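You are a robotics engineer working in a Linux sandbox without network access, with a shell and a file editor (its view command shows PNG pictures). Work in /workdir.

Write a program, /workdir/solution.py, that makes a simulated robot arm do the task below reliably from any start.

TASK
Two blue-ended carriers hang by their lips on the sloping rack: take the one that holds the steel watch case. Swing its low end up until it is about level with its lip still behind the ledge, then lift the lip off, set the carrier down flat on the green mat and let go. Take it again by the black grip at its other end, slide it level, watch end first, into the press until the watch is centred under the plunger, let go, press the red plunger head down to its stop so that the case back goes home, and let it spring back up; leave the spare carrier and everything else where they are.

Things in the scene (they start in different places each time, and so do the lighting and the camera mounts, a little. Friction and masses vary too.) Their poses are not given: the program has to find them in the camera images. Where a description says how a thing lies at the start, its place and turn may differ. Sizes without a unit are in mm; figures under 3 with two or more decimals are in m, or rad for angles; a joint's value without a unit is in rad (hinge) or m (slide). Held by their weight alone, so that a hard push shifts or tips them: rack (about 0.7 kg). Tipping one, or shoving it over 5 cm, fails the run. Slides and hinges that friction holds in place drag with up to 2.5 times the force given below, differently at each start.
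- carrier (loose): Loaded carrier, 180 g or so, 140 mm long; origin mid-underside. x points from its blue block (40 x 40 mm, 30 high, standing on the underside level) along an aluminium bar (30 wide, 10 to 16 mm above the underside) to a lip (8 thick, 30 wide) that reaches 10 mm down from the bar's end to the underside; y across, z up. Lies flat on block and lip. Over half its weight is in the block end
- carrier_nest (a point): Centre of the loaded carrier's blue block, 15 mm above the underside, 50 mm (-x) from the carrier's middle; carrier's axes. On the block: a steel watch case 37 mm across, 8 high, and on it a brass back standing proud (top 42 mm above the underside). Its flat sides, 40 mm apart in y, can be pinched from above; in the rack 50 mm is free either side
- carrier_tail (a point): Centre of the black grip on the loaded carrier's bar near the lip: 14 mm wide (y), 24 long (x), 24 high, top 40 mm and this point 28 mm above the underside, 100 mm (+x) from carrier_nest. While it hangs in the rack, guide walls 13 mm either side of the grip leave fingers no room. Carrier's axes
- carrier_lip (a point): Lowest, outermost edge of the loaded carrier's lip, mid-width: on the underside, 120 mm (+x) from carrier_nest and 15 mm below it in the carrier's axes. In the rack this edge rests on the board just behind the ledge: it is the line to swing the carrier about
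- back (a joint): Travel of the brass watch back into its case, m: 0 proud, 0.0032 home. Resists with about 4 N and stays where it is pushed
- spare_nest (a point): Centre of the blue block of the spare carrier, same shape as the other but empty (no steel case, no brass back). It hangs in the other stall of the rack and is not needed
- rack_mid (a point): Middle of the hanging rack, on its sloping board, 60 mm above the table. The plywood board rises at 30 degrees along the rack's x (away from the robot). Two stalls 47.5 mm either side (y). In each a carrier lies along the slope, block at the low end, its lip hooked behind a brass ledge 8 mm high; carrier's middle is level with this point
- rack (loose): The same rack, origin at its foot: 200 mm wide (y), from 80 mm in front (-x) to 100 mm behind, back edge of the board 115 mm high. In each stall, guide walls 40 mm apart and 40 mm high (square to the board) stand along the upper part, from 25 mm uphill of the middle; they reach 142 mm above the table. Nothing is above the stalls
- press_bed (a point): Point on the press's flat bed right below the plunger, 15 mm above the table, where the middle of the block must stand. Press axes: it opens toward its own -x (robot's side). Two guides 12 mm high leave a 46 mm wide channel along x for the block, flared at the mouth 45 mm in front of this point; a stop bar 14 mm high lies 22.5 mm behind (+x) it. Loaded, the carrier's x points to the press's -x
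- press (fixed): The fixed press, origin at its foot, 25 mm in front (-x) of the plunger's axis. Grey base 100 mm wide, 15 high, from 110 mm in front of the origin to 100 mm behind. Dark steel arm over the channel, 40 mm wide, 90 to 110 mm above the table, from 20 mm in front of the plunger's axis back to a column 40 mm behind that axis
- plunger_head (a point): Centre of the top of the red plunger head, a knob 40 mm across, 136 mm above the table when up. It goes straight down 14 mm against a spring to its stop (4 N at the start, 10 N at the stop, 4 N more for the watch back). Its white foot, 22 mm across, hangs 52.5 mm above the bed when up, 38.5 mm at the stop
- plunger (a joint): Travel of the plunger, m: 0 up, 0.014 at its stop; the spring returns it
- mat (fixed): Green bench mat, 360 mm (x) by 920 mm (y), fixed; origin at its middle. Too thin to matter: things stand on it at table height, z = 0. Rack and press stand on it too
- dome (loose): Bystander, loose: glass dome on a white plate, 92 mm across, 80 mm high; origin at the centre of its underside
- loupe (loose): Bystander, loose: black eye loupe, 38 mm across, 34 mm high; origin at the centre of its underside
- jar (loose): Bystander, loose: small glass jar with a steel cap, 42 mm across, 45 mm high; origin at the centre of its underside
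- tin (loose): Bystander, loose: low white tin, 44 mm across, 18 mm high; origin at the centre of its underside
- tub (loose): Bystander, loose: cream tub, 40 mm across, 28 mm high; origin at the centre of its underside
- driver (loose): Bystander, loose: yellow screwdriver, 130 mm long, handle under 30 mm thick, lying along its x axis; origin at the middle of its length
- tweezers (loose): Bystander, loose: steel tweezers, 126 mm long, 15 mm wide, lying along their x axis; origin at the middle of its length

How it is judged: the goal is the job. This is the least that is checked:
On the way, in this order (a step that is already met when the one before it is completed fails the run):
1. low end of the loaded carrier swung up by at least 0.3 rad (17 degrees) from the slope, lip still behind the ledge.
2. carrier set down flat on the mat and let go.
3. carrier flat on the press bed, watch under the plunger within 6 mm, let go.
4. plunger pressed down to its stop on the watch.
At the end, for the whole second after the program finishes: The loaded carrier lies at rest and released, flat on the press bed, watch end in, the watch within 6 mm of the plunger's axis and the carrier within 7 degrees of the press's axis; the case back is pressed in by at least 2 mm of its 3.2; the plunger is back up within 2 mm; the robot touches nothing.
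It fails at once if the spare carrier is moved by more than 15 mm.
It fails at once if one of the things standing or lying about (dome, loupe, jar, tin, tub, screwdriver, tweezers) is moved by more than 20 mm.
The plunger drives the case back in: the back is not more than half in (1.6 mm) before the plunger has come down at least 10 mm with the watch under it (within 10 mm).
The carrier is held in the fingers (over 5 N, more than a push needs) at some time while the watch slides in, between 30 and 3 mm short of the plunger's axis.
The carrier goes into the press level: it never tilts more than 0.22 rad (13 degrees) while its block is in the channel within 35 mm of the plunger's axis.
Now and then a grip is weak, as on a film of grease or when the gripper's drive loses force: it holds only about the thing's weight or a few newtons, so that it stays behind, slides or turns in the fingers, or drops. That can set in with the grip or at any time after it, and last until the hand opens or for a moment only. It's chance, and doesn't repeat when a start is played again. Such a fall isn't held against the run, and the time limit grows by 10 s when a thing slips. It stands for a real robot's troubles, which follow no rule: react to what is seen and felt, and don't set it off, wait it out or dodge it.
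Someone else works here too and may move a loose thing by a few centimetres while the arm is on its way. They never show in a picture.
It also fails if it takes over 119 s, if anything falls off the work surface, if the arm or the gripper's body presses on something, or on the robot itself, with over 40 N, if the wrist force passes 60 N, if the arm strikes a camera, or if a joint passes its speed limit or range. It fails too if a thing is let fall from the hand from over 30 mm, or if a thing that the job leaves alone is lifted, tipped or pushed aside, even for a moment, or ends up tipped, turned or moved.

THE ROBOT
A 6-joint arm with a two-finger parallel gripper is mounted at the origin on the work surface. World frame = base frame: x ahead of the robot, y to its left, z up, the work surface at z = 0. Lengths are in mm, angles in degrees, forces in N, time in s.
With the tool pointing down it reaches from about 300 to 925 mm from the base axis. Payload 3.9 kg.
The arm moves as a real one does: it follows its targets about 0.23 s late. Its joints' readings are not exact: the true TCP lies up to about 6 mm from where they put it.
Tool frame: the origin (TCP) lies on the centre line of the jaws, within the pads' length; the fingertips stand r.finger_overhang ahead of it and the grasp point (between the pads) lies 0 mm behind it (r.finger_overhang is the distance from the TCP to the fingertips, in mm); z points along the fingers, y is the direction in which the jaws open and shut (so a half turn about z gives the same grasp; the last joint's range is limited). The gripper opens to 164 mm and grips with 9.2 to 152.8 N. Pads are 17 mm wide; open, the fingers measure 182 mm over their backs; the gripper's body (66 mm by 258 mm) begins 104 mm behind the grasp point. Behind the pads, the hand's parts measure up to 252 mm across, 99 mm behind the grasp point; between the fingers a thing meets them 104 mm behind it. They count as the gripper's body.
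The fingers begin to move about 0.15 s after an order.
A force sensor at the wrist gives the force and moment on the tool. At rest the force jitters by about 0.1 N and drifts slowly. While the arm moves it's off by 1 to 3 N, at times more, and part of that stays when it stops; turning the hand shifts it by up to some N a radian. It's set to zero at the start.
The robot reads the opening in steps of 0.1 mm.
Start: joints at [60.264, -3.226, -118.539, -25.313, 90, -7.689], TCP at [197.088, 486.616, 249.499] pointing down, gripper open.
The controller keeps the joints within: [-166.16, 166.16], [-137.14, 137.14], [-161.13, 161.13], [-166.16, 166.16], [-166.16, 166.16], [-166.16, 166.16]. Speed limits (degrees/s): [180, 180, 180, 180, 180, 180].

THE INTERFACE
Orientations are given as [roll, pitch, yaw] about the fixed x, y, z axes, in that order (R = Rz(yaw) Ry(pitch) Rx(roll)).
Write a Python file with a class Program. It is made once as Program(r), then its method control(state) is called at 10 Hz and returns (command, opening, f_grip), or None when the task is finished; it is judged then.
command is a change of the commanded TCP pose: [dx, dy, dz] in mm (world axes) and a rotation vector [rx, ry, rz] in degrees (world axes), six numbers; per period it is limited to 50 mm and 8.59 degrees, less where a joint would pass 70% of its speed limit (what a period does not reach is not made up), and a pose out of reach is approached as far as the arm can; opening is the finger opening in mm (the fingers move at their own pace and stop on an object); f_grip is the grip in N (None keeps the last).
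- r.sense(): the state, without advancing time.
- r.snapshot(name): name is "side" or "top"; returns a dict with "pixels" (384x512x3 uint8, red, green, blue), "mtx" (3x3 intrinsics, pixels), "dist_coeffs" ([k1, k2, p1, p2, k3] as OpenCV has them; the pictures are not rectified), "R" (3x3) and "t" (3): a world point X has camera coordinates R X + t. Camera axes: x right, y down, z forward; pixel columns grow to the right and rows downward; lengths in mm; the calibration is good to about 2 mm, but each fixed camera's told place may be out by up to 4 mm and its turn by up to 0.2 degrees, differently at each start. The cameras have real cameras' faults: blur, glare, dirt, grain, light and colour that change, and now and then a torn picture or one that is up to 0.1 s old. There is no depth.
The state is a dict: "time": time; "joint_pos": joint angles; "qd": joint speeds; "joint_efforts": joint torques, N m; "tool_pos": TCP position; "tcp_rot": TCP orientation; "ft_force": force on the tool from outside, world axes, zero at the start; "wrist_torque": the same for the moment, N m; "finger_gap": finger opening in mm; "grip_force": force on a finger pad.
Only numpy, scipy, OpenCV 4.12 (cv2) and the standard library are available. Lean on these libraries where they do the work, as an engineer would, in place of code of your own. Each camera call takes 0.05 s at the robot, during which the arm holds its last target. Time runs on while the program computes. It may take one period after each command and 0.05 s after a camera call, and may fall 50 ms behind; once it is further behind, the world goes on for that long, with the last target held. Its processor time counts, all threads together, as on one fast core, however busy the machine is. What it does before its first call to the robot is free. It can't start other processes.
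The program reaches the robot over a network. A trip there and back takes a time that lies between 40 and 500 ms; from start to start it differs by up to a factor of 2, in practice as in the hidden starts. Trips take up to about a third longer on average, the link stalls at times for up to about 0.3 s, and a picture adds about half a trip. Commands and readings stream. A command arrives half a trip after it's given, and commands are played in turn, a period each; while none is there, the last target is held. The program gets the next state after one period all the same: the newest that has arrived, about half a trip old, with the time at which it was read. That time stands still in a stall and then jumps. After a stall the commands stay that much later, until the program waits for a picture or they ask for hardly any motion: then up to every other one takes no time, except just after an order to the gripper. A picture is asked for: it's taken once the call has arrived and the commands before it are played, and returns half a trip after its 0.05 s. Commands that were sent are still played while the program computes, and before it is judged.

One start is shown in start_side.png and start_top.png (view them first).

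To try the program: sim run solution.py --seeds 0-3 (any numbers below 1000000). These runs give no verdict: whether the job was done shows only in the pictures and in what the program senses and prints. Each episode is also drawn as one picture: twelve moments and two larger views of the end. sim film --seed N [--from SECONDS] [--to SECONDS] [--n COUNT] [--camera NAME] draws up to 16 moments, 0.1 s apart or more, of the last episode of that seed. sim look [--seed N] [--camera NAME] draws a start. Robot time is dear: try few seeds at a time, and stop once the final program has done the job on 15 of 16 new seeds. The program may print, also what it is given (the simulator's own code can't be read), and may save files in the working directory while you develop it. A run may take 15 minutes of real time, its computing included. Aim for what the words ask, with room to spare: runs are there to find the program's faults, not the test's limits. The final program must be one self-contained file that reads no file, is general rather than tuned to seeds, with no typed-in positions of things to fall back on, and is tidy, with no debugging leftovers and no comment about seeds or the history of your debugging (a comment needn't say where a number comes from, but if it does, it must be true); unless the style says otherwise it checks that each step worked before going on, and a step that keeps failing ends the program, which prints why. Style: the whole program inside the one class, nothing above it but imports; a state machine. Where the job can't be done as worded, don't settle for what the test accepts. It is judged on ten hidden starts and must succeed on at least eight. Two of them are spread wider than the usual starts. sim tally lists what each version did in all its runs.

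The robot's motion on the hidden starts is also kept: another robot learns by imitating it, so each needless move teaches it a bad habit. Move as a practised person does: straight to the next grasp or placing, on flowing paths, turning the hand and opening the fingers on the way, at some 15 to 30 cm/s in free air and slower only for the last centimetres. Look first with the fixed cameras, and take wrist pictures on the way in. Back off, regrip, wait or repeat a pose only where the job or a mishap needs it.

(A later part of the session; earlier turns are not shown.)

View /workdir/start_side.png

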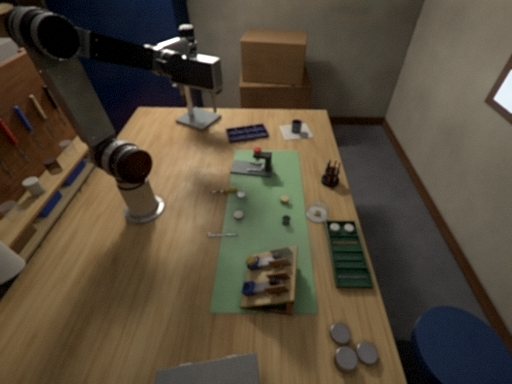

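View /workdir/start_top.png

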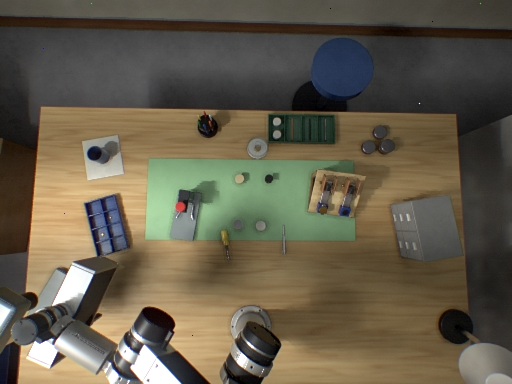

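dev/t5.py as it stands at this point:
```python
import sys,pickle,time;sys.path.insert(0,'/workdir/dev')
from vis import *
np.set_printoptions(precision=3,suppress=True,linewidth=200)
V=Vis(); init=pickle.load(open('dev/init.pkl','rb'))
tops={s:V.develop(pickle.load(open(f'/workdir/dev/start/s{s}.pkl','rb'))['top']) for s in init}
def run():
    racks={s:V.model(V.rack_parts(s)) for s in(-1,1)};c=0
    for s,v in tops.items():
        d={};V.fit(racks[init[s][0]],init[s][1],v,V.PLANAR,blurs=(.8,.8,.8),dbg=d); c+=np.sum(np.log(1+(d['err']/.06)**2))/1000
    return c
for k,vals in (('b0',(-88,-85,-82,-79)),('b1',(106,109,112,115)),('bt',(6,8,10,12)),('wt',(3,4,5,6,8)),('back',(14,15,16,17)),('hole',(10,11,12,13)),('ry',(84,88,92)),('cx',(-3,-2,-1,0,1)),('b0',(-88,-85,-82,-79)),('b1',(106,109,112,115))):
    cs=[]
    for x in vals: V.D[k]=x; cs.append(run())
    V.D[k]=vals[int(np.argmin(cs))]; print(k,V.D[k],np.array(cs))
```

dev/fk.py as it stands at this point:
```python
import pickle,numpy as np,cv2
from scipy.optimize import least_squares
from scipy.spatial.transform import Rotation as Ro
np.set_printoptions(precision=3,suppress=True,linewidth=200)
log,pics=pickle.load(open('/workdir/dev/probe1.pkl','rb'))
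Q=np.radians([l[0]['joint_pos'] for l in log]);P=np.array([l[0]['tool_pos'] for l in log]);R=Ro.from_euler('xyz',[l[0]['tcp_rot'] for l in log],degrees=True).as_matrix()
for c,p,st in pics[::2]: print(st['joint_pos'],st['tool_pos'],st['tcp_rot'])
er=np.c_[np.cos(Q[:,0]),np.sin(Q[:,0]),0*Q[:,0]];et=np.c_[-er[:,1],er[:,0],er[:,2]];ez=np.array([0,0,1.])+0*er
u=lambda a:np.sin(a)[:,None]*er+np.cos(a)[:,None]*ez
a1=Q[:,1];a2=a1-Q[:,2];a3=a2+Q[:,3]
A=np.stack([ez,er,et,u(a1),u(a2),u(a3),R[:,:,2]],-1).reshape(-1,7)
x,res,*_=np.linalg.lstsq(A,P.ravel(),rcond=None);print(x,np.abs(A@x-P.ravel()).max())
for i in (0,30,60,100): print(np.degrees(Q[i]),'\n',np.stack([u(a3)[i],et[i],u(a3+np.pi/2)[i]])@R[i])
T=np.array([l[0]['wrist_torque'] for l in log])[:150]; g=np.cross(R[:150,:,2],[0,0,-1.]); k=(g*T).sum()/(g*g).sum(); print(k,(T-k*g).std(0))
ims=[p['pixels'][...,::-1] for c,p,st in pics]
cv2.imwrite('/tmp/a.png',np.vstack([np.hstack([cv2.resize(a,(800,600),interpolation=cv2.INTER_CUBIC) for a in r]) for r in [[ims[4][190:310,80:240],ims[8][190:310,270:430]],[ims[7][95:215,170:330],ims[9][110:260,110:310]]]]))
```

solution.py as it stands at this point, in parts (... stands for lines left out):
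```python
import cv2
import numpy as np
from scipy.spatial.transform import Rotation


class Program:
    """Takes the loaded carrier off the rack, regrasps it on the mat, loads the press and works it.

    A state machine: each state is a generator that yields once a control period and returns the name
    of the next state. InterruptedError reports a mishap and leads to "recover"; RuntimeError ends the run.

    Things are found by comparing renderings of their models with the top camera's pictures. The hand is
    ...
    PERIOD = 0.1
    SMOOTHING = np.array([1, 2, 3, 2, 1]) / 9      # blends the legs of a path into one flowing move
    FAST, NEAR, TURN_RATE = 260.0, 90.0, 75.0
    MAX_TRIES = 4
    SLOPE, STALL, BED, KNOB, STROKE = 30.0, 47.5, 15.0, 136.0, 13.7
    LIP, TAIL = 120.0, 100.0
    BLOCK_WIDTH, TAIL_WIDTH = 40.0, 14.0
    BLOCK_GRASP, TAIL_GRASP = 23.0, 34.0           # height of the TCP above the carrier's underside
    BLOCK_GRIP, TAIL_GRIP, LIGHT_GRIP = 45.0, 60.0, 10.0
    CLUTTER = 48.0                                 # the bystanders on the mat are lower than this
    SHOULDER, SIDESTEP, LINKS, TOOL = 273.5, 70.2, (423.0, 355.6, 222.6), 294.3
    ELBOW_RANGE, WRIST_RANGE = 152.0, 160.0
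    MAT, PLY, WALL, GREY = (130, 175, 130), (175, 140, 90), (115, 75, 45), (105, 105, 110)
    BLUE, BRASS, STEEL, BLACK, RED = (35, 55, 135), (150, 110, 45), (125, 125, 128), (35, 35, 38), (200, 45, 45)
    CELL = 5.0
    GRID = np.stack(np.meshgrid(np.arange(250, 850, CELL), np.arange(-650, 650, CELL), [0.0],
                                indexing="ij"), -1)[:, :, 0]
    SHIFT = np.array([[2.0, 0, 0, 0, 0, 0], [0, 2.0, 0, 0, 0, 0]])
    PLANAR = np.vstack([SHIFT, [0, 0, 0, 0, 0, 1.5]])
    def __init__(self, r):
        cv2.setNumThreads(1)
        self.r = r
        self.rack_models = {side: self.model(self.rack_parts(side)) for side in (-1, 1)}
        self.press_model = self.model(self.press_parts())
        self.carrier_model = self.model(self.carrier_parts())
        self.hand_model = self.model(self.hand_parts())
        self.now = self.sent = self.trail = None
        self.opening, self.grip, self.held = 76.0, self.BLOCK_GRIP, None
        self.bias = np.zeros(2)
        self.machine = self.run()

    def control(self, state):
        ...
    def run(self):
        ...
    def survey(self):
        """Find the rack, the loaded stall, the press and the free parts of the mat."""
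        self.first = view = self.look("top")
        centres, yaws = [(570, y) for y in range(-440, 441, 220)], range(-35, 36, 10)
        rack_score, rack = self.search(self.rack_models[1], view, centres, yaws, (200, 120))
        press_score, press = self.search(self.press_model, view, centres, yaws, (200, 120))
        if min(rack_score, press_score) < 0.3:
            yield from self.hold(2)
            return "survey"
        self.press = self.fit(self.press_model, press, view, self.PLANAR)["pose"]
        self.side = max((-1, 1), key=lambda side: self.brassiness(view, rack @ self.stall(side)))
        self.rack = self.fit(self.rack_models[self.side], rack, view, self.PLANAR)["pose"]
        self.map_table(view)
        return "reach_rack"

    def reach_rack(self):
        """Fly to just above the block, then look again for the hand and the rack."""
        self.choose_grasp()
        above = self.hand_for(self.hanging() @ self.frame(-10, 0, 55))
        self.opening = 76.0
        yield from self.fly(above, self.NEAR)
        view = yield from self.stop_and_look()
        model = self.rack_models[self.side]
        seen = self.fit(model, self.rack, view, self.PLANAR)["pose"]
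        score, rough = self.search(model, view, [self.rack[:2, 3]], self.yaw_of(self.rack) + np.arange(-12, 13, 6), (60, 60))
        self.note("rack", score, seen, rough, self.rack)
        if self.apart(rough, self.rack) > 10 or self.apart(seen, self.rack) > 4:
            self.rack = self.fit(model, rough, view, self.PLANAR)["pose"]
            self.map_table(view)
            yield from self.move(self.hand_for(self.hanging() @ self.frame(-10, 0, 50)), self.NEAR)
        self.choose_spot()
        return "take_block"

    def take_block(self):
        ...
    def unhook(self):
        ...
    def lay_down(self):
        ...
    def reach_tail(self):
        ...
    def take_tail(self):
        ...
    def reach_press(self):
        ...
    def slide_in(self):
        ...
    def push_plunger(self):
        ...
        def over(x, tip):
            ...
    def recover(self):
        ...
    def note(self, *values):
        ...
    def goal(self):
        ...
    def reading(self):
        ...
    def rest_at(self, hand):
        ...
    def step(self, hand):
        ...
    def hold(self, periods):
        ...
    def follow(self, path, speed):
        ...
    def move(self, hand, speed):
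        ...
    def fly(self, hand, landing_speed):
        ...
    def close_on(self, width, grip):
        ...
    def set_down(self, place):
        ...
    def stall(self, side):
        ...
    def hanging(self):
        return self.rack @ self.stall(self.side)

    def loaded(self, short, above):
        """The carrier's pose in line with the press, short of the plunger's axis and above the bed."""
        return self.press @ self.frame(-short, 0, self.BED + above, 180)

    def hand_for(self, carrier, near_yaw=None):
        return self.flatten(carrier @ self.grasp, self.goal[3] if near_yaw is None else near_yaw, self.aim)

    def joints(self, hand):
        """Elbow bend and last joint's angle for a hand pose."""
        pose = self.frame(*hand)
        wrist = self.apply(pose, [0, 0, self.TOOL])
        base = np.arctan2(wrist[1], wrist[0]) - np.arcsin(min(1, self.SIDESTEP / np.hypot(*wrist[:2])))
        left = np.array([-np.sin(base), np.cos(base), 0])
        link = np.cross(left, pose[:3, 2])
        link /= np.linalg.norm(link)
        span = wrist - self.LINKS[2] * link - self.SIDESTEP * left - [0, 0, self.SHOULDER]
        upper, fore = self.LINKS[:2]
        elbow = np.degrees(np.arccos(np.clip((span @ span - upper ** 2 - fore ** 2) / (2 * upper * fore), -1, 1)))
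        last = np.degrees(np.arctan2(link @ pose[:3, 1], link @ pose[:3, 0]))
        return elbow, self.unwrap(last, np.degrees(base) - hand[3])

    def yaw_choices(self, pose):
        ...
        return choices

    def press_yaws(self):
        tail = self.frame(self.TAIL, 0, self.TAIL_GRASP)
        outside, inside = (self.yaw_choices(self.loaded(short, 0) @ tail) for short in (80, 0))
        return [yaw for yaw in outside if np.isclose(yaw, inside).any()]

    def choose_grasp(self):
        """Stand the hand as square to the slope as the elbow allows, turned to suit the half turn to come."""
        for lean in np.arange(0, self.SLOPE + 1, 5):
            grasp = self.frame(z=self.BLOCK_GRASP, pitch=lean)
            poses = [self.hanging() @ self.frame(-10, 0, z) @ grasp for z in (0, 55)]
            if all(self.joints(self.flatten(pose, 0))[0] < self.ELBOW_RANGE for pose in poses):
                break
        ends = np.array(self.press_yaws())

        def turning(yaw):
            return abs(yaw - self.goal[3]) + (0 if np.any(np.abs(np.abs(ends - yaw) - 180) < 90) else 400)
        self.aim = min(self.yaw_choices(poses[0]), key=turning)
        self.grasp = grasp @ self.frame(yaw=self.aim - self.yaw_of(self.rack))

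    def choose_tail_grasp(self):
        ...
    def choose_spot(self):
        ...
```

```bash
cd /workdir; python3 - <<'E'
s=open('solution.py').read()
i=s.index("    def hand_for(self"); j=s.index("    def joints(")
s=s[:i]+'''    def hand_for(self, carrier, near_yaw=None):
        """The hand pose that goes with a pose of the carrier in the present grasp."""
        return self.flatten(carrier @ self.grasp, self.goal[3] if near_yaw is None else near_yaw)

'''+s[j:]
s=s.replace('''        self.choose_grasp()
        above = self.hand_for(self.hanging() @ self.frame(-10, 0, 55))''','''        yaw = self.choose_block_grasp()
        above = self.hand_for(self.hanging() @ self.frame(-10, 0, 55), yaw)''')
i=s.index("    def choose_grasp(self")
s=s[:i]+'''    def ways_to_press(self, carrier_yaw):
        """Pairs of hand yaws: one to take the black grip with, and the one it leads to at the press."""
        half_turn = self.yaw_of(self.press) + 180 - carrier_yaw
        return [(end - self.unwrap(half_turn, turn), end) for end in self.press_ends for turn in (-180, 180)]

    def choose_block_grasp(self):
        """Stand the hand as square to the slope as the elbow allows, turned to suit the half turn to come."""
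        for lean in np.arange(0, self.SLOPE + 1, 5):
            grasp = self.frame(z=self.BLOCK_GRASP, pitch=lean)
            poses = [self.hanging() @ self.frame(-10, 0, z) @ grasp for z in (0, 55)]
            if all(self.joints(self.flatten(pose, 0))[0] < self.ELBOW_RANGE for pose in poses):
                break
        ways = self.ways_to_press(self.yaw_of(self.rack))
        yaw = min(self.yaw_choices(poses[0]),
                  key=lambda yaw: abs(yaw - self.goal[3]) + 2 * min(abs(start - yaw) for start, _ in ways))
        self.grasp = grasp @ self.frame(yaw=yaw - self.yaw_of(self.rack))
        return yaw

    def choose_tail_grasp(self):
        grasp = self.frame(self.TAIL, 0, self.TAIL_GRASP)
        choices = self.yaw_choices(self.carrier @ grasp)
        ways = [way for way in self.ways_to_press(self.yaw_of(self.carrier)) if np.isclose(way[0], choices).any()]
        if not ways:
            raise RuntimeError("the wrist cannot turn the carrier into the press")
        yaw, self.press_yaw = min(ways, key=lambda way: abs(way[0] - self.goal[3]) + abs(way[1] - way[0]))
        self.grasp = grasp @ self.frame(yaw=yaw - self.yaw_of(self.carrier))
        return yaw

    def choose_spot(self):
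        """Pick the place and heading on the mat with room for the hand and the quickest way to the press."""
        room = cv2.distanceTransform(self.free, cv2.DIST_L2, 5) * self.CELL
        headroom = cv2.distanceTransform((self.heights < 86).astype(np.uint8), cv2.DIST_L2, 5) * self.CELL
        spots = self.GRID[::2, ::2][room[::2, ::2] > 20]
        mouth = self.loaded(66, 0)[:3, 3]
        tail = self.frame(self.TAIL, 0, self.TAIL_GRASP)
        body = [(0, y, 105) for y in np.linspace(-110, 110, 7)]
        best = (np.inf, None, None)

        def least(field, points):
            return self.at(field, spots[:, None] + points).min(1)

        def strain(place, yaw):
            base = np.arctan2(place[:, 1], place[:, 0]) - self.SIDESTEP / np.hypot(place[:, 0], place[:, 1])
            return 100 * (np.abs(np.degrees(base) - yaw) > self.WRIST_RANGE - 12)

        def duration(way, turn):
            way = np.linalg.norm(way[:, :2], axis=1) / self.FAST
            return np.hypot(way, turn / self.TURN_RATE)

        for yaw in self.goal[3] + np.arange(-180, 181, 10):
            turned = self.frame(yaw=yaw - self.yaw_of(self.grasp))
            ways = self.ways_to_press(self.yaw_of(turned))
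            grips = spots + self.apply(turned, [self.TAIL, 0, 0])
            cost = duration(spots - self.goal[:3], yaw - self.goal[3]) + strain(spots, yaw)
            cost += np.min([duration(spots - mouth, end - start) + abs(start - yaw) / self.TURN_RATE + strain(grips, start)
                            for start, end in ways], axis=0)
            margin = least(room, self.apply(turned, [(x, y, 0) for x in np.linspace(0, self.LIP - 10, 6) for y in (-15, 15)]))
            cost += 0.02 * np.maximum(0, 50 - margin) + 0.5 * np.maximum(0, 30 - margin)
            margin = least(headroom, np.vstack([self.apply(turned @ hand, body) for hand in (self.grasp, tail)]))
            cost += 0.02 * np.maximum(0, 70 - margin) + 0.5 * np.maximum(0, 48 - margin)
            cost += 0.1 * np.maximum(0, 420 - np.minimum(np.linalg.norm(spots, axis=1), np.linalg.norm(grips, axis=1)))
            cost += 1.5 * self.hiddenness(spots, grips)
            if len(spots) and cost.min() < best[0]:
                best = (cost.min(), self.frame(*spots[cost.argmin()]) @ turned, yaw)
        self.note("spot", *best)
        if best[0] > 20:
            raise RuntimeError("there is no room on the mat")
        _, self.spot, self.spot_yaw = best

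    def hiddenness(self, blocks, grips):
        """How far (0 to 1) a hand hovering over the black grip would hide the block from the top camera."""
        sight = self.first["eye"] - blocks
        at_hand, at_wrist = (blocks + sight * z / sight[:, 2:] - grips for z in (305, 360))
        beside_hand = np.sum(at_hand[:, :2] * (blocks - grips)[:, :2], axis=1) / self.TAIL - 33
        inward = -grips[:, :2] / np.linalg.norm(grips, axis=1, keepdims=True)
        along = np.maximum(0, np.sum(at_wrist[:, :2] * inward, axis=1, keepdims=True))
        beside_wrist = np.linalg.norm(at_wrist[:, :2] - along * inward, axis=1) - 55
        return np.clip(1 - np.minimum(beside_hand, beside_wrist) / 35, 0, 1)

    def map_table(self, view):
        """Mark the bare parts of the mat, and how high things stand everywhere else."""
        log = np.log(cv2.GaussianBlur(self.table_map(view, view["image"]), (0, 0), 0.8) + 10)
        green = log[..., 1] - np.maximum(log[..., 0], log[..., 2])
        usual = cv2.medianBlur(np.clip(green * 500, 0, 255).astype(np.uint8), 25) / 500
        free = green > np.maximum(0.6 * usual, 0.1)
        if self.free is not None:
            free = np.where(self.table_map(view, view["hidden"]) > 0, self.free, free)
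        _, labels, sizes, _ = cv2.connectedComponentsWithStats(free.astype(np.uint8), connectivity=4)
        free = np.isin(labels, 1 + np.flatnonzero(sizes[1:, cv2.CC_STAT_AREA] > 300))
        self.heights = np.where(free, 0, self.CLUTTER).astype(np.float32)
        x, y, _ = np.moveaxis(self.apply(np.linalg.inv(self.rack), self.GRID), -1, 0)
        on = (np.abs(x - 8) < 95) & (np.abs(y) < 103)
        self.heights[on] = np.minimum(110 + x[on] * np.tan(np.radians(self.SLOPE)), 142)
        x, y, _ = np.moveaxis(self.apply(np.linalg.inv(self.press), self.GRID), -1, 0)
        self.heights[(np.abs(x - 25) < 47) & (np.abs(y) < 22)] = self.KNOB
        self.free = (self.heights == 0).astype(np.uint8)

    def at(self, field, points):
        """A table map's values under the given points."""
        cell = np.rint((points[..., :2] - self.GRID[0, 0, :2]) / self.CELL).astype(int)
        cell = np.clip(cell, 0, np.array(field.shape) - 1)
        return field[cell[..., 0], cell[..., 1]]

    # ------------------------------------------------------------------ geometry

    @staticmethod
    def frame(x=0.0, y=0.0, z=0.0, yaw=0.0, pitch=0.0, roll=0.0):
        pose = np.eye(4)
        pose[:3, :3] = Rotation.from_euler("xyz", [roll, pitch, yaw], degrees=True).as_matrix()
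        pose[:3, 3] = x, y, z
        return pose

    @staticmethod
    def apply(pose, points):
        return np.asarray(points, float) @ pose[:3, :3].T + pose[:3, 3]

    @staticmethod
    def yaw_of(pose):
        return np.degrees(np.arctan2(-pose[0, 1], pose[1, 1]))

    @staticmethod
    def unwrap(angle, near):
        return near + (angle - near + 180) % 360 - 180

    def flatten(self, pose, near_yaw):
        """[x, y, z, yaw, pitch] of a frame whose y axis is level."""
        pitch = np.degrees(np.arctan2(-pose[2, 0], pose[2, 2]))
        return np.r_[pose[:3, 3], self.unwrap(self.yaw_of(pose), near_yaw), pitch]

    @staticmethod
    def nudge(pose, twist):
        """Shift a pose and turn it about its own origin, in world axes."""
        moved = pose.copy()
        moved[:3, 3] += twist[:3]
        moved[:3, :3] = cv2.Rodrigues(np.radians(twist[3:]))[0] @ pose[:3, :3]
        return moved

    def apart(self, a, b):
        """The most that two poses disagree about a point 50 mm along x from their origin."""
        points = [(-50, 0, 0), (50, 0, 0)]
        return np.linalg.norm(self.apply(a, points) - self.apply(b, points), axis=1).max()

    # ------------------------------------------------------------------ models

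    def prism(self, outline, z0, z1, colour, layer, place):
        n = len(outline)
        ring = np.arange(n)
        corners = self.apply(place, np.c_[np.vstack([outline, outline]), np.repeat([z0, z1], n)])
        sides = [np.array([i, (i + 1) % n, (i + 1) % n + n, i + n]) for i in ring]
        return dict(corners=corners, faces=[ring + n, ring[::-1]] + sides, colour=colour, layer=layer)

    def box(self, x0, x1, y0, y1, z0, z1, colour, layer=0, place=np.eye(4)):
        return self.prism([(x0, y0), (x1, y0), (x1, y1), (x0, y1)], z0, z1, colour, layer, place)

    def disc(self, radius, z0, z1, colour, layer=0, place=np.eye(4)):
        angles = np.linspace(0, 2 * np.pi, 14, endpoint=False)
        return self.prism(radius * np.c_[np.cos(angles), np.sin(angles)], z0, z1, colour, layer, place)

    def model(self, parts):
        """Gather convex parts for drawing. Each face has a colour label; a disc's rim has one in all."""
        corners, faces, owners, labels, colours = [], [], [], [], [self.MAT]
        for k, part in enumerate(parts):
            for i, face in enumerate(part["faces"]):
                if i < 3 or len(part["faces"]) == 6:
                    colours.append(np.multiply(part["colour"], 1.0 if i == 0 else 0.7))
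                faces.append(face + sum(map(len, corners)))
                owners.append(k)
                labels.append(len(colours) - 1)
            corners.append(part["corners"])
        points = np.vstack(corners)
        a, b, c = (points[[face[i] for face in faces]] for i in range(3))
        return dict(points=points, faces=faces, labels=labels, colours=np.array(colours, np.float32),
                    anchors=a, normals=np.cross(b - a, c - b),
                    centres=np.array([corners[k].mean(0) for k in owners]),
                    layers=np.array([parts[k]["layer"] for k in owners]))

    def carrier_parts(self, place=np.eye(4), loaded=True):
        parts = [self.box(112, 120, -15, 15, 0, 10, self.STEEL, 1, place),
                 self.box(20, 120, -15, 15, 10, 16, self.STEEL, 2, place),
                 self.box(-20, 20, -20, 20, 0, 30, self.BLUE, 3, place),
                 self.box(88, 112, -7, 7, 16, 40, self.BLACK, 3, place)]
        if not loaded:
            return parts + [self.disc(11, 30, 30.5, self.BLACK, 4, place)]
        return parts + [self.disc(18.5, 30, 38, self.STEEL, 4, place), self.disc(14.5, 38, 42, self.BRASS, 5, place)]

    def rack_parts(self, loaded_side):
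        board = self.frame(z=60, pitch=-self.SLOPE)
        parts = [self.box(-83, 108, -100, 100, -10, 0, self.PLY, 0, board)]
        for side in (-1, 1):
            parts.append(self.box(-60, 95, side * 92 - 7, side * 92 + 7, 0, 10, self.WALL, -2))
            parts.append(self.box(78, 95, side * 92 - 7, side * 92 + 7, 10, 100, self.WALL, -1))
            parts += self.carrier_parts(self.stall(side), side == loaded_side)
            for y in side * self.STALL + np.array([-26, 20]):
                parts.append(self.box(25, 95, y, y + 6, 0, 40, self.WALL, 3, board))
        return parts

    def press_parts(self):
        """The press, with its origin on the table under the plunger."""
        parts = [self.box(-135, 75, -50, 50, 0, self.BED, self.GREY),
                 self.box(22.5, 28, -23, 23, self.BED, 29, self.STEEL, 1),
                 self.box(40, 70, -20, 20, self.BED, 90, self.BLACK, 2),
                 self.box(-20, 70, -20, 20, 90, 110, self.BLACK, 3),
                 self.disc(20, 122, self.KNOB, self.RED, 4)]
        for side in (-1, 1):
            guide = self.frame(-22, side * 25.5)
            parts.append(self.box(0, 44.5, -2.5, 2.5, self.BED, 27, self.STEEL, 1, guide))
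            parts.append(self.box(-25, 0, -2.5, 2.5, self.BED, 27, self.STEEL, 1, guide @ self.frame(yaw=-22 * side)))
        return parts

    def hand_parts(self):
        """The gripper's housing and its two dark side panels."""
        panels = [self.box(x - 0.1, x + 0.1, -121, 121, 120, 241, self.BLACK) for x in (-33, 33)]
        return [self.box(-33, 33, -129, 129, 116, 241, self.STEEL)] + panels

    # ------------------------------------------------------------------ seeing

    def look(self, camera):
        """Take a picture, balance its colours on the mat and mark what the robot hides in it."""
        shot = self.r.snapshot(camera)
        self.now = self.r.sense()
        image = cv2.undistort(shot["pixels"], shot["mtx"], np.asarray(shot["dist_coeffs"])).astype(np.float32)
        view = dict(KR=shot["mtx"] @ shot["R"], eye=-shot["R"].T @ shot["t"], image=image)
        table = cv2.blur(self.table_map(view, image), (3, 3)).reshape(-1, 3)
        green = (table[:, 1] + 10) / (table[:, 0] + 10)
        image *= self.MAT / (np.median(table[green >= np.percentile(green, 80)], axis=0) + 1)
        view["arm"], view["hidden"] = self.robot_masks(view)
        return view

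    def stop_and_look(self):
        """Come to rest, take a picture and put the hand's pose right by where it is seen."""
        yield from self.hold(6)
        view = self.look("top")
        told = self.reading()
        seen = self.fit(self.hand_model, self.frame(*told), view, self.SHIFT, behind=self.first, mask="arm")
        shift = seen["pose"][:2, 3] - told[:2]
        self.note("hand", shift, seen["error"], told - self.goal)
        self.bias += shift
        self.rest_at(self.goal + np.r_[shift, 0, 0, 0])
        return view

    def robot_masks(self, view):
        """The pixels covered by the arm, and those covered by the arm or the hand."""
        base, shoulder, elbow, wrist = np.radians(self.now["joint_pos"][:4])
        out, left, up = self.frame(yaw=np.degrees(base))[:3, :3].T
        leans = np.cumsum([shoulder, -elbow, wrist])[:, None]
        links = np.array(self.LINKS)[:, None] * (np.sin(leans) * out + np.cos(leans) * up)
        elbow, wrist, head = self.SHOULDER * up + np.cumsum(links, axis=0)
        hand, side, gap = self.frame(*self.reading()), self.SIDESTEP * left, self.now["finger_gap"] / 2
        ball = Rotation.create_group("I").apply([0.6, 0, 0.8])
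        arm = [([elbow, wrist], 85), ([wrist - side / 2, wrist + side], 65), ([wrist + side, head + side], 52),
               (self.apply(hand, [(0, 0, 255), (0, 0, 325)]), 44)]
        gripper = [(self.apply(hand, [(x, y, z) for x in (-33, 33) for y in (-129, 129) for z in (110, 241)]), 7)]
        gripper += [(self.apply(hand, [(0, y, -3), (0, y, 110)]), 13) for y in (-gap - 5, gap + 5)]
        mask, masks = np.zeros(view["image"].shape[:2], np.uint8), []
        for solids in arm, gripper:
            for points, radius in solids:
                outline = self.project(view, (np.array(points)[:, None] + radius * ball).reshape(-1, 3))
                cv2.fillConvexPoly(mask, cv2.convexHull(np.rint(outline).astype(np.int32)), 1)
            masks.append(mask.copy())
        return masks

    @staticmethod
    def project(view, points):
        rays = (points - view["eye"]) @ view["KR"].T
        return rays[..., :2] / rays[..., 2:]

    def sample(self, view, image, points):
        return cv2.remap(image, self.project(view, points).astype(np.float32), None, cv2.INTER_LINEAR)

    def table_map(self, view, image):
        return self.sample(view, image, self.GRID)

    def brassiness(self, view, carrier):
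        """Red over blue where a carrier's watch back would be."""
        patch = [[(x, y, 38) for x in range(-9, 10, 3)] for y in range(-9, 10, 3)]
        red, _, blue = self.sample(view, view["image"], self.apply(carrier, patch)).mean((0, 1))
        return red - blue

    def blueness(self, view, carrier):
        return self.brassiness(view, carrier)

    def window(self, view, points, margin):
        pixels = self.project(view, points)
        low = np.maximum(np.floor(pixels.min(0) - margin), 0).astype(int)
        high = np.minimum(np.ceil(pixels.max(0) + margin) + 1, view["image"].shape[1::-1]).astype(int)
        return low, high - low

    @staticmethod
    def crop(image, window):
        (u, v), (width, height) = window
        return image[v:v + height, u:u + width]

    def draw(self, model, pose, view, window, fine):
        """The colour label seen at each of fine x fine points of every pixel in the window."""
        low, size = window
        pixels = self.project(view, self.apply(pose, model["points"]))
        pixels = np.rint(((pixels - low + 0.5) * fine - 0.5) * 16).astype(np.int32)
        eye = (view["eye"] - pose[:3, 3]) @ pose[:3, :3]
        facing = np.flatnonzero(np.sum((eye - model["anchors"]) * model["normals"], axis=1) > 0)
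        order = model["layers"] * 1e4 - np.linalg.norm(model["centres"] - eye, axis=1)
        labels = np.zeros(size[::-1] * fine, np.uint8)
        for i in facing[np.argsort(order[facing])]:
            cv2.fillConvexPoly(labels, pixels[model["faces"][i]], model["labels"][i], shift=4)
        return labels

    @staticmethod
    def paint(labels, colours, size):
        return cv2.resize(colours.take(labels, axis=0), tuple(size), interpolation=cv2.INTER_AREA)

    @staticmethod
    def features(image):
        log = np.log(cv2.GaussianBlur(image, (0, 0), 0.8) + 15)
        return log - 0.7 * log.mean(2, keepdims=True)

    def search(self, model, view, centres, yaws, reach, attitude=np.eye(4)):
        """Score and rough pose of the model's best match among the yaws, within reach of the centres."""
        seen = self.features(view["image"])
        hidden = view["hidden"] > 0
        seen[hidden] = cv2.blur(seen * ~hidden[..., None], (61, 61))[hidden] / (cv2.blur(1.0 - hidden, (61, 61))[hidden, None] + 1e-3)
        best = (-1.0, None)
        for x, y in centres:
            pixels = self.project(view, np.array([[x, y, 40], [x + 1, y, 40], [x, y + 1, 40]]))
            scale = (pixels[1:] - pixels[0]).T
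            for yaw in yaws:
                pose = self.frame(x, y, 0, yaw) @ attitude
                points = self.apply(pose, model["points"])
                window, area = self.window(view, points, 3), self.window(view, points, 3 + np.abs(scale) @ reach)
                template = self.features(self.paint(self.draw(model, pose, view, window, 2), model["colours"], window[1]))
                _, score, _, place = cv2.minMaxLoc(cv2.matchTemplate(self.crop(seen, area), template, cv2.TM_CCOEFF_NORMED))
                if score > best[0]:
                    pose[:2, 3] += np.linalg.solve(scale, area[0] + place - window[0])
                    best = (score, pose)
        return best

    def fit(self, model, pose, view, axes, behind=None, mask="hidden"):
        """Refine a pose along the given twists, coarse to fine, until its rendering matches the picture.

        The faces' colours are solved for as well, and differences of brightness count for less than
        those of hue, so that light and shadows hardly matter. behind is an earlier view of the background.
        """
        fine = 3
        window = self.window(view, self.apply(pose, model["points"]), 9)
        size, picture = window[1], self.crop(view["image"], window)
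        shape, count = picture.shape[:2], size.prod()
        visible = 1 - self.crop(view[mask], window).astype(np.float32)
        behind = np.ones_like(picture) if behind is None else self.crop(behind["image"], window) + 10
        pixel = np.arange(count).reshape(shape).repeat(fine, 0).repeat(fine, 1)

        def soften(image, sigma):
            return cv2.GaussianBlur(image, (0, 0), sigma).reshape(count, -1)

        def by_hue(difference):
            return difference - 0.85 * hue * np.sum(difference * hue, axis=1, keepdims=True)

        level = soften(picture.mean(2), 4)[:, 0] + 25
        for blur in (2.0, 1.4, 1.0, 0.8, 0.8):
            labels = self.draw(model, pose, view, window, fine)
            used = np.union1d([0], np.flatnonzero(np.bincount(labels.ravel())))
            cover = np.bincount((pixel * len(used) + np.searchsorted(used, np.arange(256))[labels]).ravel(),
                                minlength=count * len(used))
            cover = cover.astype(np.float32).reshape(*shape, -1) / fine ** 2
            inside = (cover[..., 0] < 1).astype(np.uint8)
            around = (visible * (1 - cv2.dilate(inside, np.ones((3, 3)))))[..., None] + 1e-5
            ground = behind * (soften(picture * around, 1.5) / soften(behind * around, 1.5)).reshape(picture.shape)
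            counted = (cv2.dilate(inside, np.ones((5, 5))).ravel() > 0) & (soften(visible, blur)[:, 0] > 0.9)
            if counted.sum() < 30:
                return dict(pose=pose, error=np.inf)
            target = soften(picture, np.sqrt(blur ** 2 - 0.25))
            hue = target / (np.linalg.norm(target, axis=1, keepdims=True) + 1)
            faces, bare = soften(cover, blur)[:, 1:], target - soften(cover[..., :1] * ground, blur)
            colours = np.c_[model["colours"], np.arange(len(model["colours"])) == 0].astype(np.float32)
            colours[0, :3] = 0
            weight, prior = counted / level ** 2, 5e-5
            for _ in range(2):
                inverse = np.linalg.inv((faces.T * weight) @ faces + prior * np.eye(len(used) - 1))
                colours[used[1:], :3] = inverse @ ((faces.T * weight) @ bare + prior * model["colours"][used[1:]])
                rest = by_hue(bare - faces @ colours[used[1:], :3])
                error = np.linalg.norm(rest, axis=1) / level
                weight = counted / level ** 2 / (1 + (error / (2 * np.median(error[counted]) + 1e-4)) ** 2)
            slopes = []
            for axis in axes:
                ahead, back = (self.paint(self.draw(model, self.nudge(pose, sign * axis), view, window, fine), colours, size)
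                               for sign in (1, -1))
                change = (ahead - back) / 2
                slope = soften(change[..., :3] + change[..., 3:] * ground, blur)
                slopes.append(by_hue(slope - faces @ (inverse @ ((faces.T * weight) @ slope))).ravel())
            noise = np.mean(error[counted] ** 2) + 1e-6
            weighted = np.array(slopes) * weight.repeat(3) / noise
            step = np.linalg.solve(weighted @ np.transpose(slopes) + 0.2 * np.eye(len(axes)), weighted @ rest.ravel())
            pose = self.nudge(pose, np.clip(1.4 * step, -4, 4) @ axes)
        return dict(pose=pose, error=np.sqrt(noise))
'''
s=s.replace("self.now = self.sent = self.trail = None","self.now = self.sent = self.trail = self.free = None")
s=s.replace('''        self.map_table(view)
        return "reach_rack"''','''        self.press_ends = self.press_yaws()
        self.map_table(view)
        return "reach_rack"''')
open('solution.py','w').write(s)
E
cat > dev/wrap.py <<'E'
# builds dev/dbg.py = solution.py + logging subclass (+ optional extra)
import sys
s=open('/workdir/solution.py').read().replace('class Program:','class Base:')
s+='''
import pickle, time
class Tap:
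    def __init__(s,r,p): s.r=r;s.p=p;s.finger_overhang=r.finger_overhang
    def sense(s): return s.r.sense()
    def snapshot(s,c):
        d=s.r.snapshot(c); p=s.p
        if not p.pics: p.tag='%.3f'%d['t'][0]; print('TAG',p.tag)
        p.pics.append(dict(cam=c,shot=d,st=s.r.sense(),state=p.state,vars={k:np.copy(v) for k,v in vars(p).items() if k in('rack','press','side','carrier','grasp','bias','trail','spot')})); p.save(); return d
class Program(Base):
    def __init__(s,r):
        s.log=[];s.pics=[];s.last=None
        np.set_printoptions(precision=1,suppress=True,linewidth=200)
        super().__init__(Tap(r,s))
    def save(s): pickle.dump(dict(log=s.log,pics=s.pics),open('/workdir/dev/runs/%s.pkl'%s.tag,'wb'))
    def note(s,*v):
        f=lambda a: str(s.flatten(a,0)) if np.shape(a)==(4,4) else ('%.3g'%a if isinstance(a,(float,np.floating)) else str(a))
        print('   ',*map(f,v))
    def control(s,st):
        t=time.process_time()
        out=super().control(st)
        if s.state!=s.last: print('%.1f'%st['time'],s.state,s.sent); s.last=s.state
        s.log.append(dict(st=st,sent=s.sent.copy(),state=s.state,op=s.opening,grip=s.grip,bias=s.bias.copy()))
        if out is None or len(s.log)%10==0: s.save()
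        return out
'''
if len(sys.argv)>1: s+=open(sys.argv[1]).read()
open('/workdir/dev/dbg.py','w').write(s)
E
cat > dev/go.sh <<'E'
cd /workdir; mkdir -p dev/runs; python3 dev/wrap.py $2; sim run dev/dbg.py --seeds $1 > /tmp/o.txt 2>&1; cat /tmp/o.txt; cat /tmp/o.txt >> dev/all.txt
python3 - <<'F'
import re,os
for b in re.split(r'\n(?=seed \d+: )',open('/tmp/o.txt').read()):
    m=re.match(r'seed (\d+):.*?TAG (\S+)',b,re.S)
    if m and os.path.exists(f'/workdir/dev/runs/{m[2]}.pkl'): os.rename(f'/workdir/dev/runs/{m[2]}.pkl',f'/workdir/dev/runs/s{m[1]}.pkl')
F
E
cat > dev/dry.py <<'E'
# offline: plan on the stored start pictures, draw the maps
import sys,pickle,time;sys.path.insert(0,'/workdir')
from solution import *
np.set_printoptions(precision=1,suppress=True,linewidth=200)
T=[]
for s in range(12):
    d=pickle.load(open(f'/workdir/dev/start/s{s}.pkl','rb'))
    class R:
        finger_overhang=11.
        def sense(_): return d['st']
        def snapshot(_,c): return d[c]
    p=Program(R()); p.now=d['st']; p.rest_at(p.reading()); t=time.process_time()
    list(p.survey()); t1=time.process_time(); yaw=p.choose_block_grasp(); h=p.hand_for(p.hanging(),yaw); p.rest_at(h)
    p.note=lambda *v:print('cost %.1f'%v[1],end=' ');p.choose_spot(); t2=time.process_time(); p.carrier=p.spot; p.rest_at(p.hand_for(p.spot,p.spot_yaw)); y3=p.choose_tail_grasp()
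    print(s,p.side,h,np.array(p.joints(h)),p.goal,'%.0f %.0f'%(y3,p.press_yaw),'%.2f %.2f'%(t1-t,t2-t1))
    im=np.clip(p.table_map(p.first,p.first['image']),0,255).astype(np.uint8); im[p.free==0]//=2; im=cv2.resize(im,None,fx=2.4,fy=2.4)
    for pts,col in(([(-20,-20,0),(120,-15,0),(120,15,0),(-20,20,0)],(255,255,255)),([(-20,-20,0),(20,-20,0),(20,20,0),(-20,20,0)],(0,0,255))):
        q=(p.apply(p.spot,pts)[:,:2]-p.GRID[0,0,:2])/5*2.4; cv2.polylines(im,[q[:,::-1].astype(np.int32)],True,col)
    T.append(im[::-1,::-1,::-1])
cv2.imwrite('/tmp/a.png',np.vstack([np.hstack(T[i*3:i*3+3]) for i in range(4)]))
E
OPENBLAS_NUM_THREADS=1 python3 dev/dry.py
```

View /tmp/a.png

```text
cost 3.5 0 1 [524.5 345.9  54.9 -14.  -30. ] [131.1  47.4] [570. -40.  23. -94.  -0.] -94 -173 0.66 0.18
cost 3.4 1 -1 [ 443.2 -270.2   54.9   13.   -25. ] [149.5 -62.8] [480.  70.  23.  93.   5.] 93 177 0.71 0.20
cost 2.9 2 -1 [480.1 169.2  54.9 167.6  15. ] [ 148.  -152.9] [510.   20.   23.   97.6 -15. ] 98 -16 0.64 0.15
cost 2.8 3 1 [ 413.  -199.6   54.9    2.4   -5. ] [149.2 -38.9] [510.   10.   23.   82.4  25. ] 82 169 0.60 0.18
cost 2.9 4 -1 [587.6 148.   54.9 167.   30. ] [ 138.3 -156.4] [620. -10.  23.  77.  -0.] 77 -12 0.61 0.17
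cost 3.2 5 -1 [516.8 244.8  54.9 -12.1 -30. ] [142.2  35.8] [ 500.  -100.    23.  -112.1   -0. ] -112 -184 0.67 0.19
cost 3.5 6 1 [443.7 317.5  54.9 -14.  -30. ] [143.9  50.9] [530. -10.  23. -94.  -0.] -94 -192 0.65 0.16
cost 3.5 7 1 [ 475.5 -288.7   54.9 -187.2   20. ] [144.3 144. ] [510.    0.   23.  -97.2 -10. ] -97 12 0.63 0.17
cost 3.2 8 1 [436.4 214.1  54.9 177.2  10. ] [ 148.7 -157.3] [ 450.  -160.    23.    77.2  -20. ] 77 -9 0.60 0.15
cost 3.1 9 -1 [ 561.1 -263.9   54.9 -172.1   30. ] [137.  133.7] [580.  -10.   23.  -82.1  -0. ] -82 15 0.61 0.19
cost 3.2 10 -1 [413.4 222.2  54.9  13.4  -5. ] [148.    6.6] [470.  -60.   23.  -96.6  25. ] -97 -182 0.62 0.17
cost 2.9 11 -1 [424.9 141.2  54.9 166.   -0. ] [ 146.7 -156.7] [ 500. -100.   23.   56.  -30.] 56 -13 0.62 0.14
```

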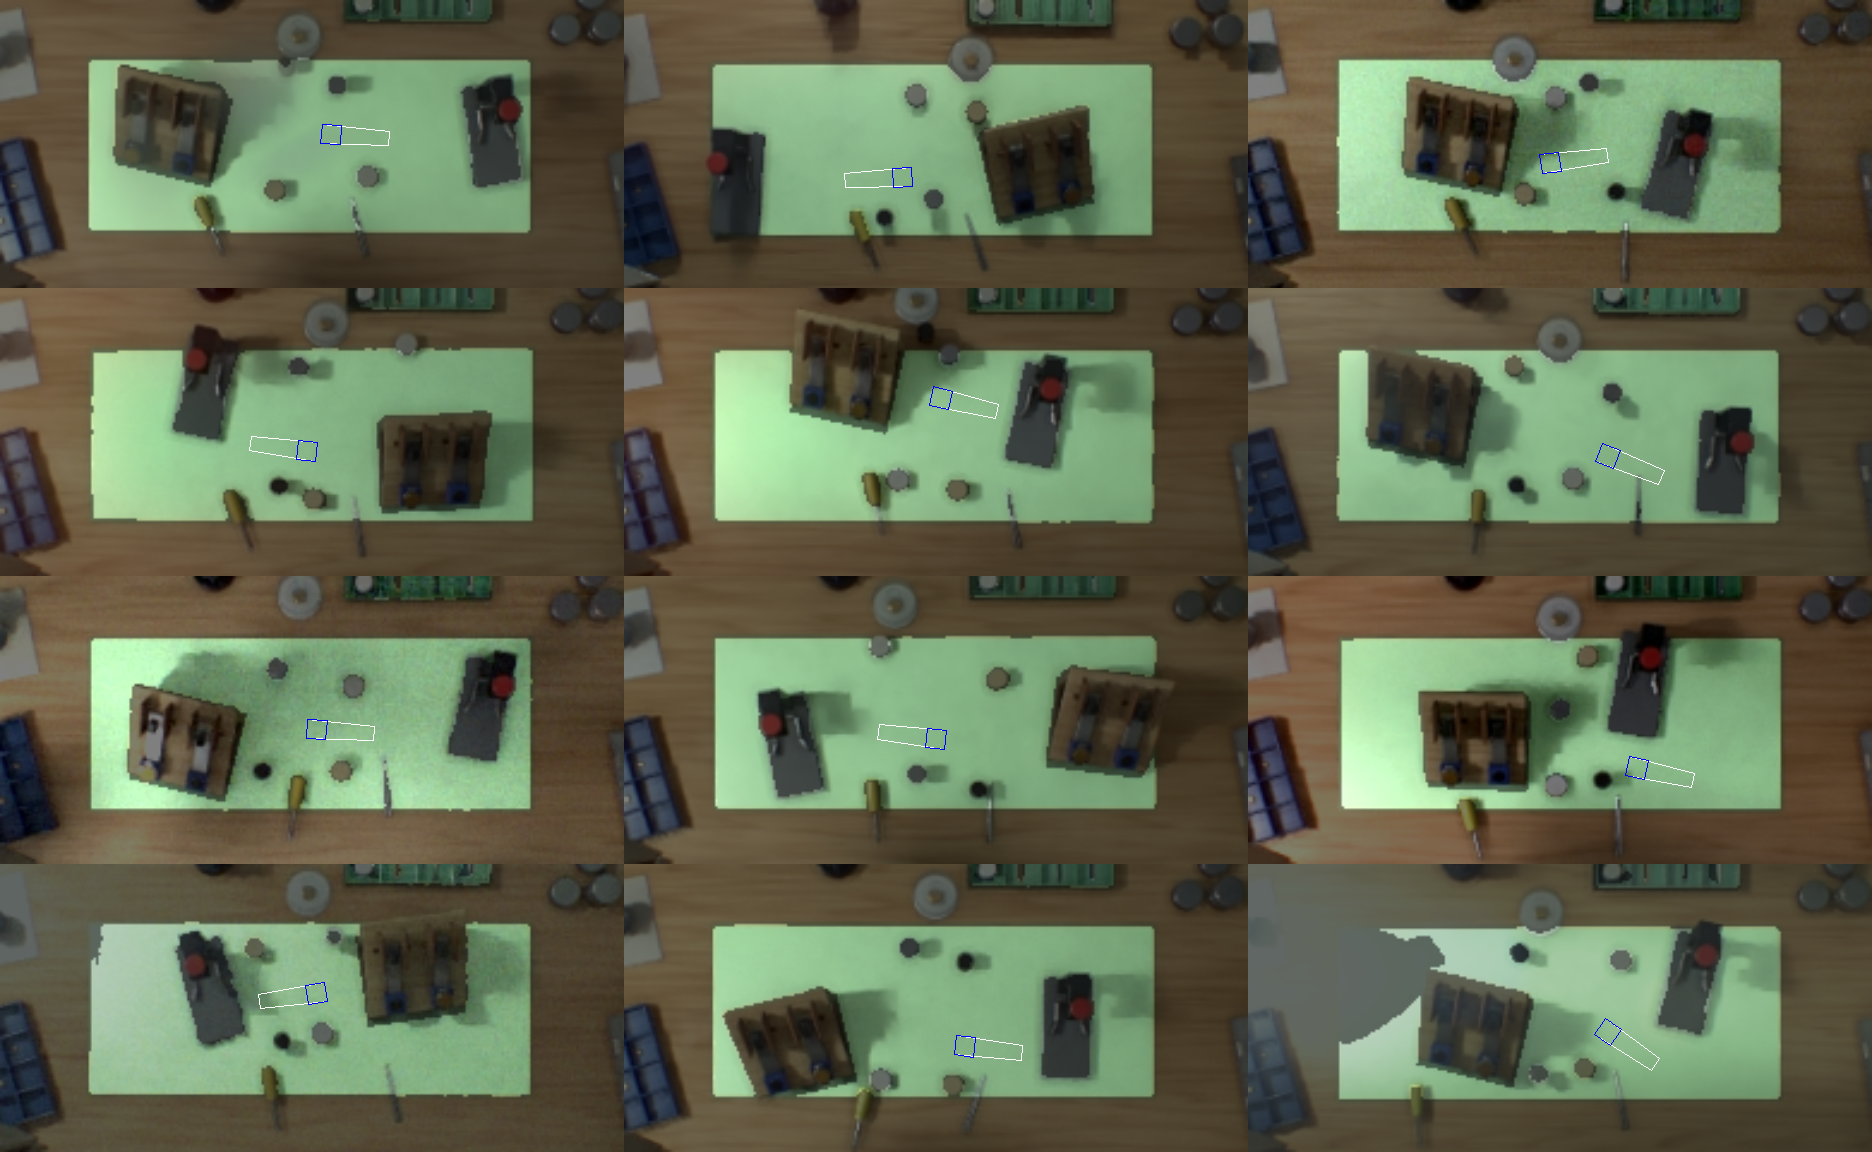

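```bash
cd /workdir; python3 - <<'E'
s=open('solution.py').read()
old=s[s.index("        usual = cv2.medianBlur"):s.index("        if self.free is not None:")]
s=s.replace(old,'''        green, light = (np.clip(a, 0, 255).astype(np.uint8) for a in (green * 500, (log[..., 1] - 3.2) * 100))
        free = green > np.maximum(0.6 * cv2.medianBlur(green, 25), 50)
        thin = [cv2.medianBlur(a, 9).astype(np.float32) - a for a in (green, light)]
        thin = cv2.blur(thin[0] / 25 + np.abs(thin[1]) / 20, (1, 3))
        free &= thin < max(1, 5 * np.median(np.abs(thin[free])))
''')
s=s.replace("free = np.isin(labels, 1 + np.flatnonzero(sizes[1:, cv2.CC_STAT_AREA] > 300))","sizes = sizes[1:, cv2.CC_STAT_AREA]\n        free = np.isin(labels, 1 + np.flatnonzero(sizes > 0.15 * sizes.max(initial=0)))")
open('solution.py','w').write(s)
E
OPENBLAS_NUM_THREADS=1 python3 dev/dry.py | cut -c1-12 | xargs; bash dev/go.sh 0
```

View /tmp/a.png

```text
cost 3.5 0 1 cost 3.4 1 - cost 2.9 2 - cost 2.9 3 1 cost 2.9 4 - cost 3.2 5 - cost 3.7 6 1 cost 3.5 7 1 cost 3.3 8 1 cost 3.1 9 - cost 3.2 10 cost 2.9 11
seed 0: ran (32.0 s, 0.51 s of it while the program computed)
  peaks (forces smoothed over 0.04 s; joint_speed as a share of its limit): {'wrist_N': 33.72, 'joint_speed': 0.36}
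  printed:
    TAG -9.539
    0.0 reach_rack [199.2 485.2 247.9  67.3  -0.2]
        hand [ 2.8 -0.2] 0.0631 [-0.6  0.6  0.9  0.2  0. ]
        rack 0.657 [566.5 286.8   0.  -13.8  -0. ] [566.2 286.5   0.  -14.   -0. ] [566.2 286.5   0.  -14.   -0. ]
        spot 3.56 [560. -30.   0. -84.  -0.] -84
    2.7 take_block [492.9 354.3  96.9 -14.  -30. ]
    5.5 unhook [524.3 345.9  55.5 -14.  -29.7]
    7.1 lay_down [520.4 346.9 135.4 -14.    0. ]
        down -0.0166 -2.2
    10.9 reach_tail [560.  -30.   22.3 -84.    0. ]
        hand [-2.4  2.6] 0.0288 [ 0.1  1.1  0.4  0.  -0.1]
        carrier [561.4 -30.2   0.  -85.3  -0. ] [560. -30.   0. -84.  -0.] 40
    12.3 take_tail [ 568.5 -127.2   64.7  -84.     0. ]
    14.5 reach_press [ 571.9 -129.7   35.3  -84.     0. ]
        hand [-1.3 -1.3] 0.0522 [-0.   0.3  0.6  0.  -0.1]
        held [ 531.  -379.1   32.  -172.8   -0. ] [ 528.  -379.7   32.  -172.8   -0. ] 72.7
    16.7 slide_in [ 429.  -392.2   65.5 -172.8    0. ]
        down 1.07 -1.9
    20.6 push_plunger [ 492.7 -383.2   48.9 -172.8    0. ]
        pressed 151 14.9 23.2
    Done: the case back is pressed home.
    30.1 done [ 579.9 -371.9  182.  -172.8    0. ]
seed 0 drawn, picture: /workdir/pics/film_15_0.png
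1 run
```

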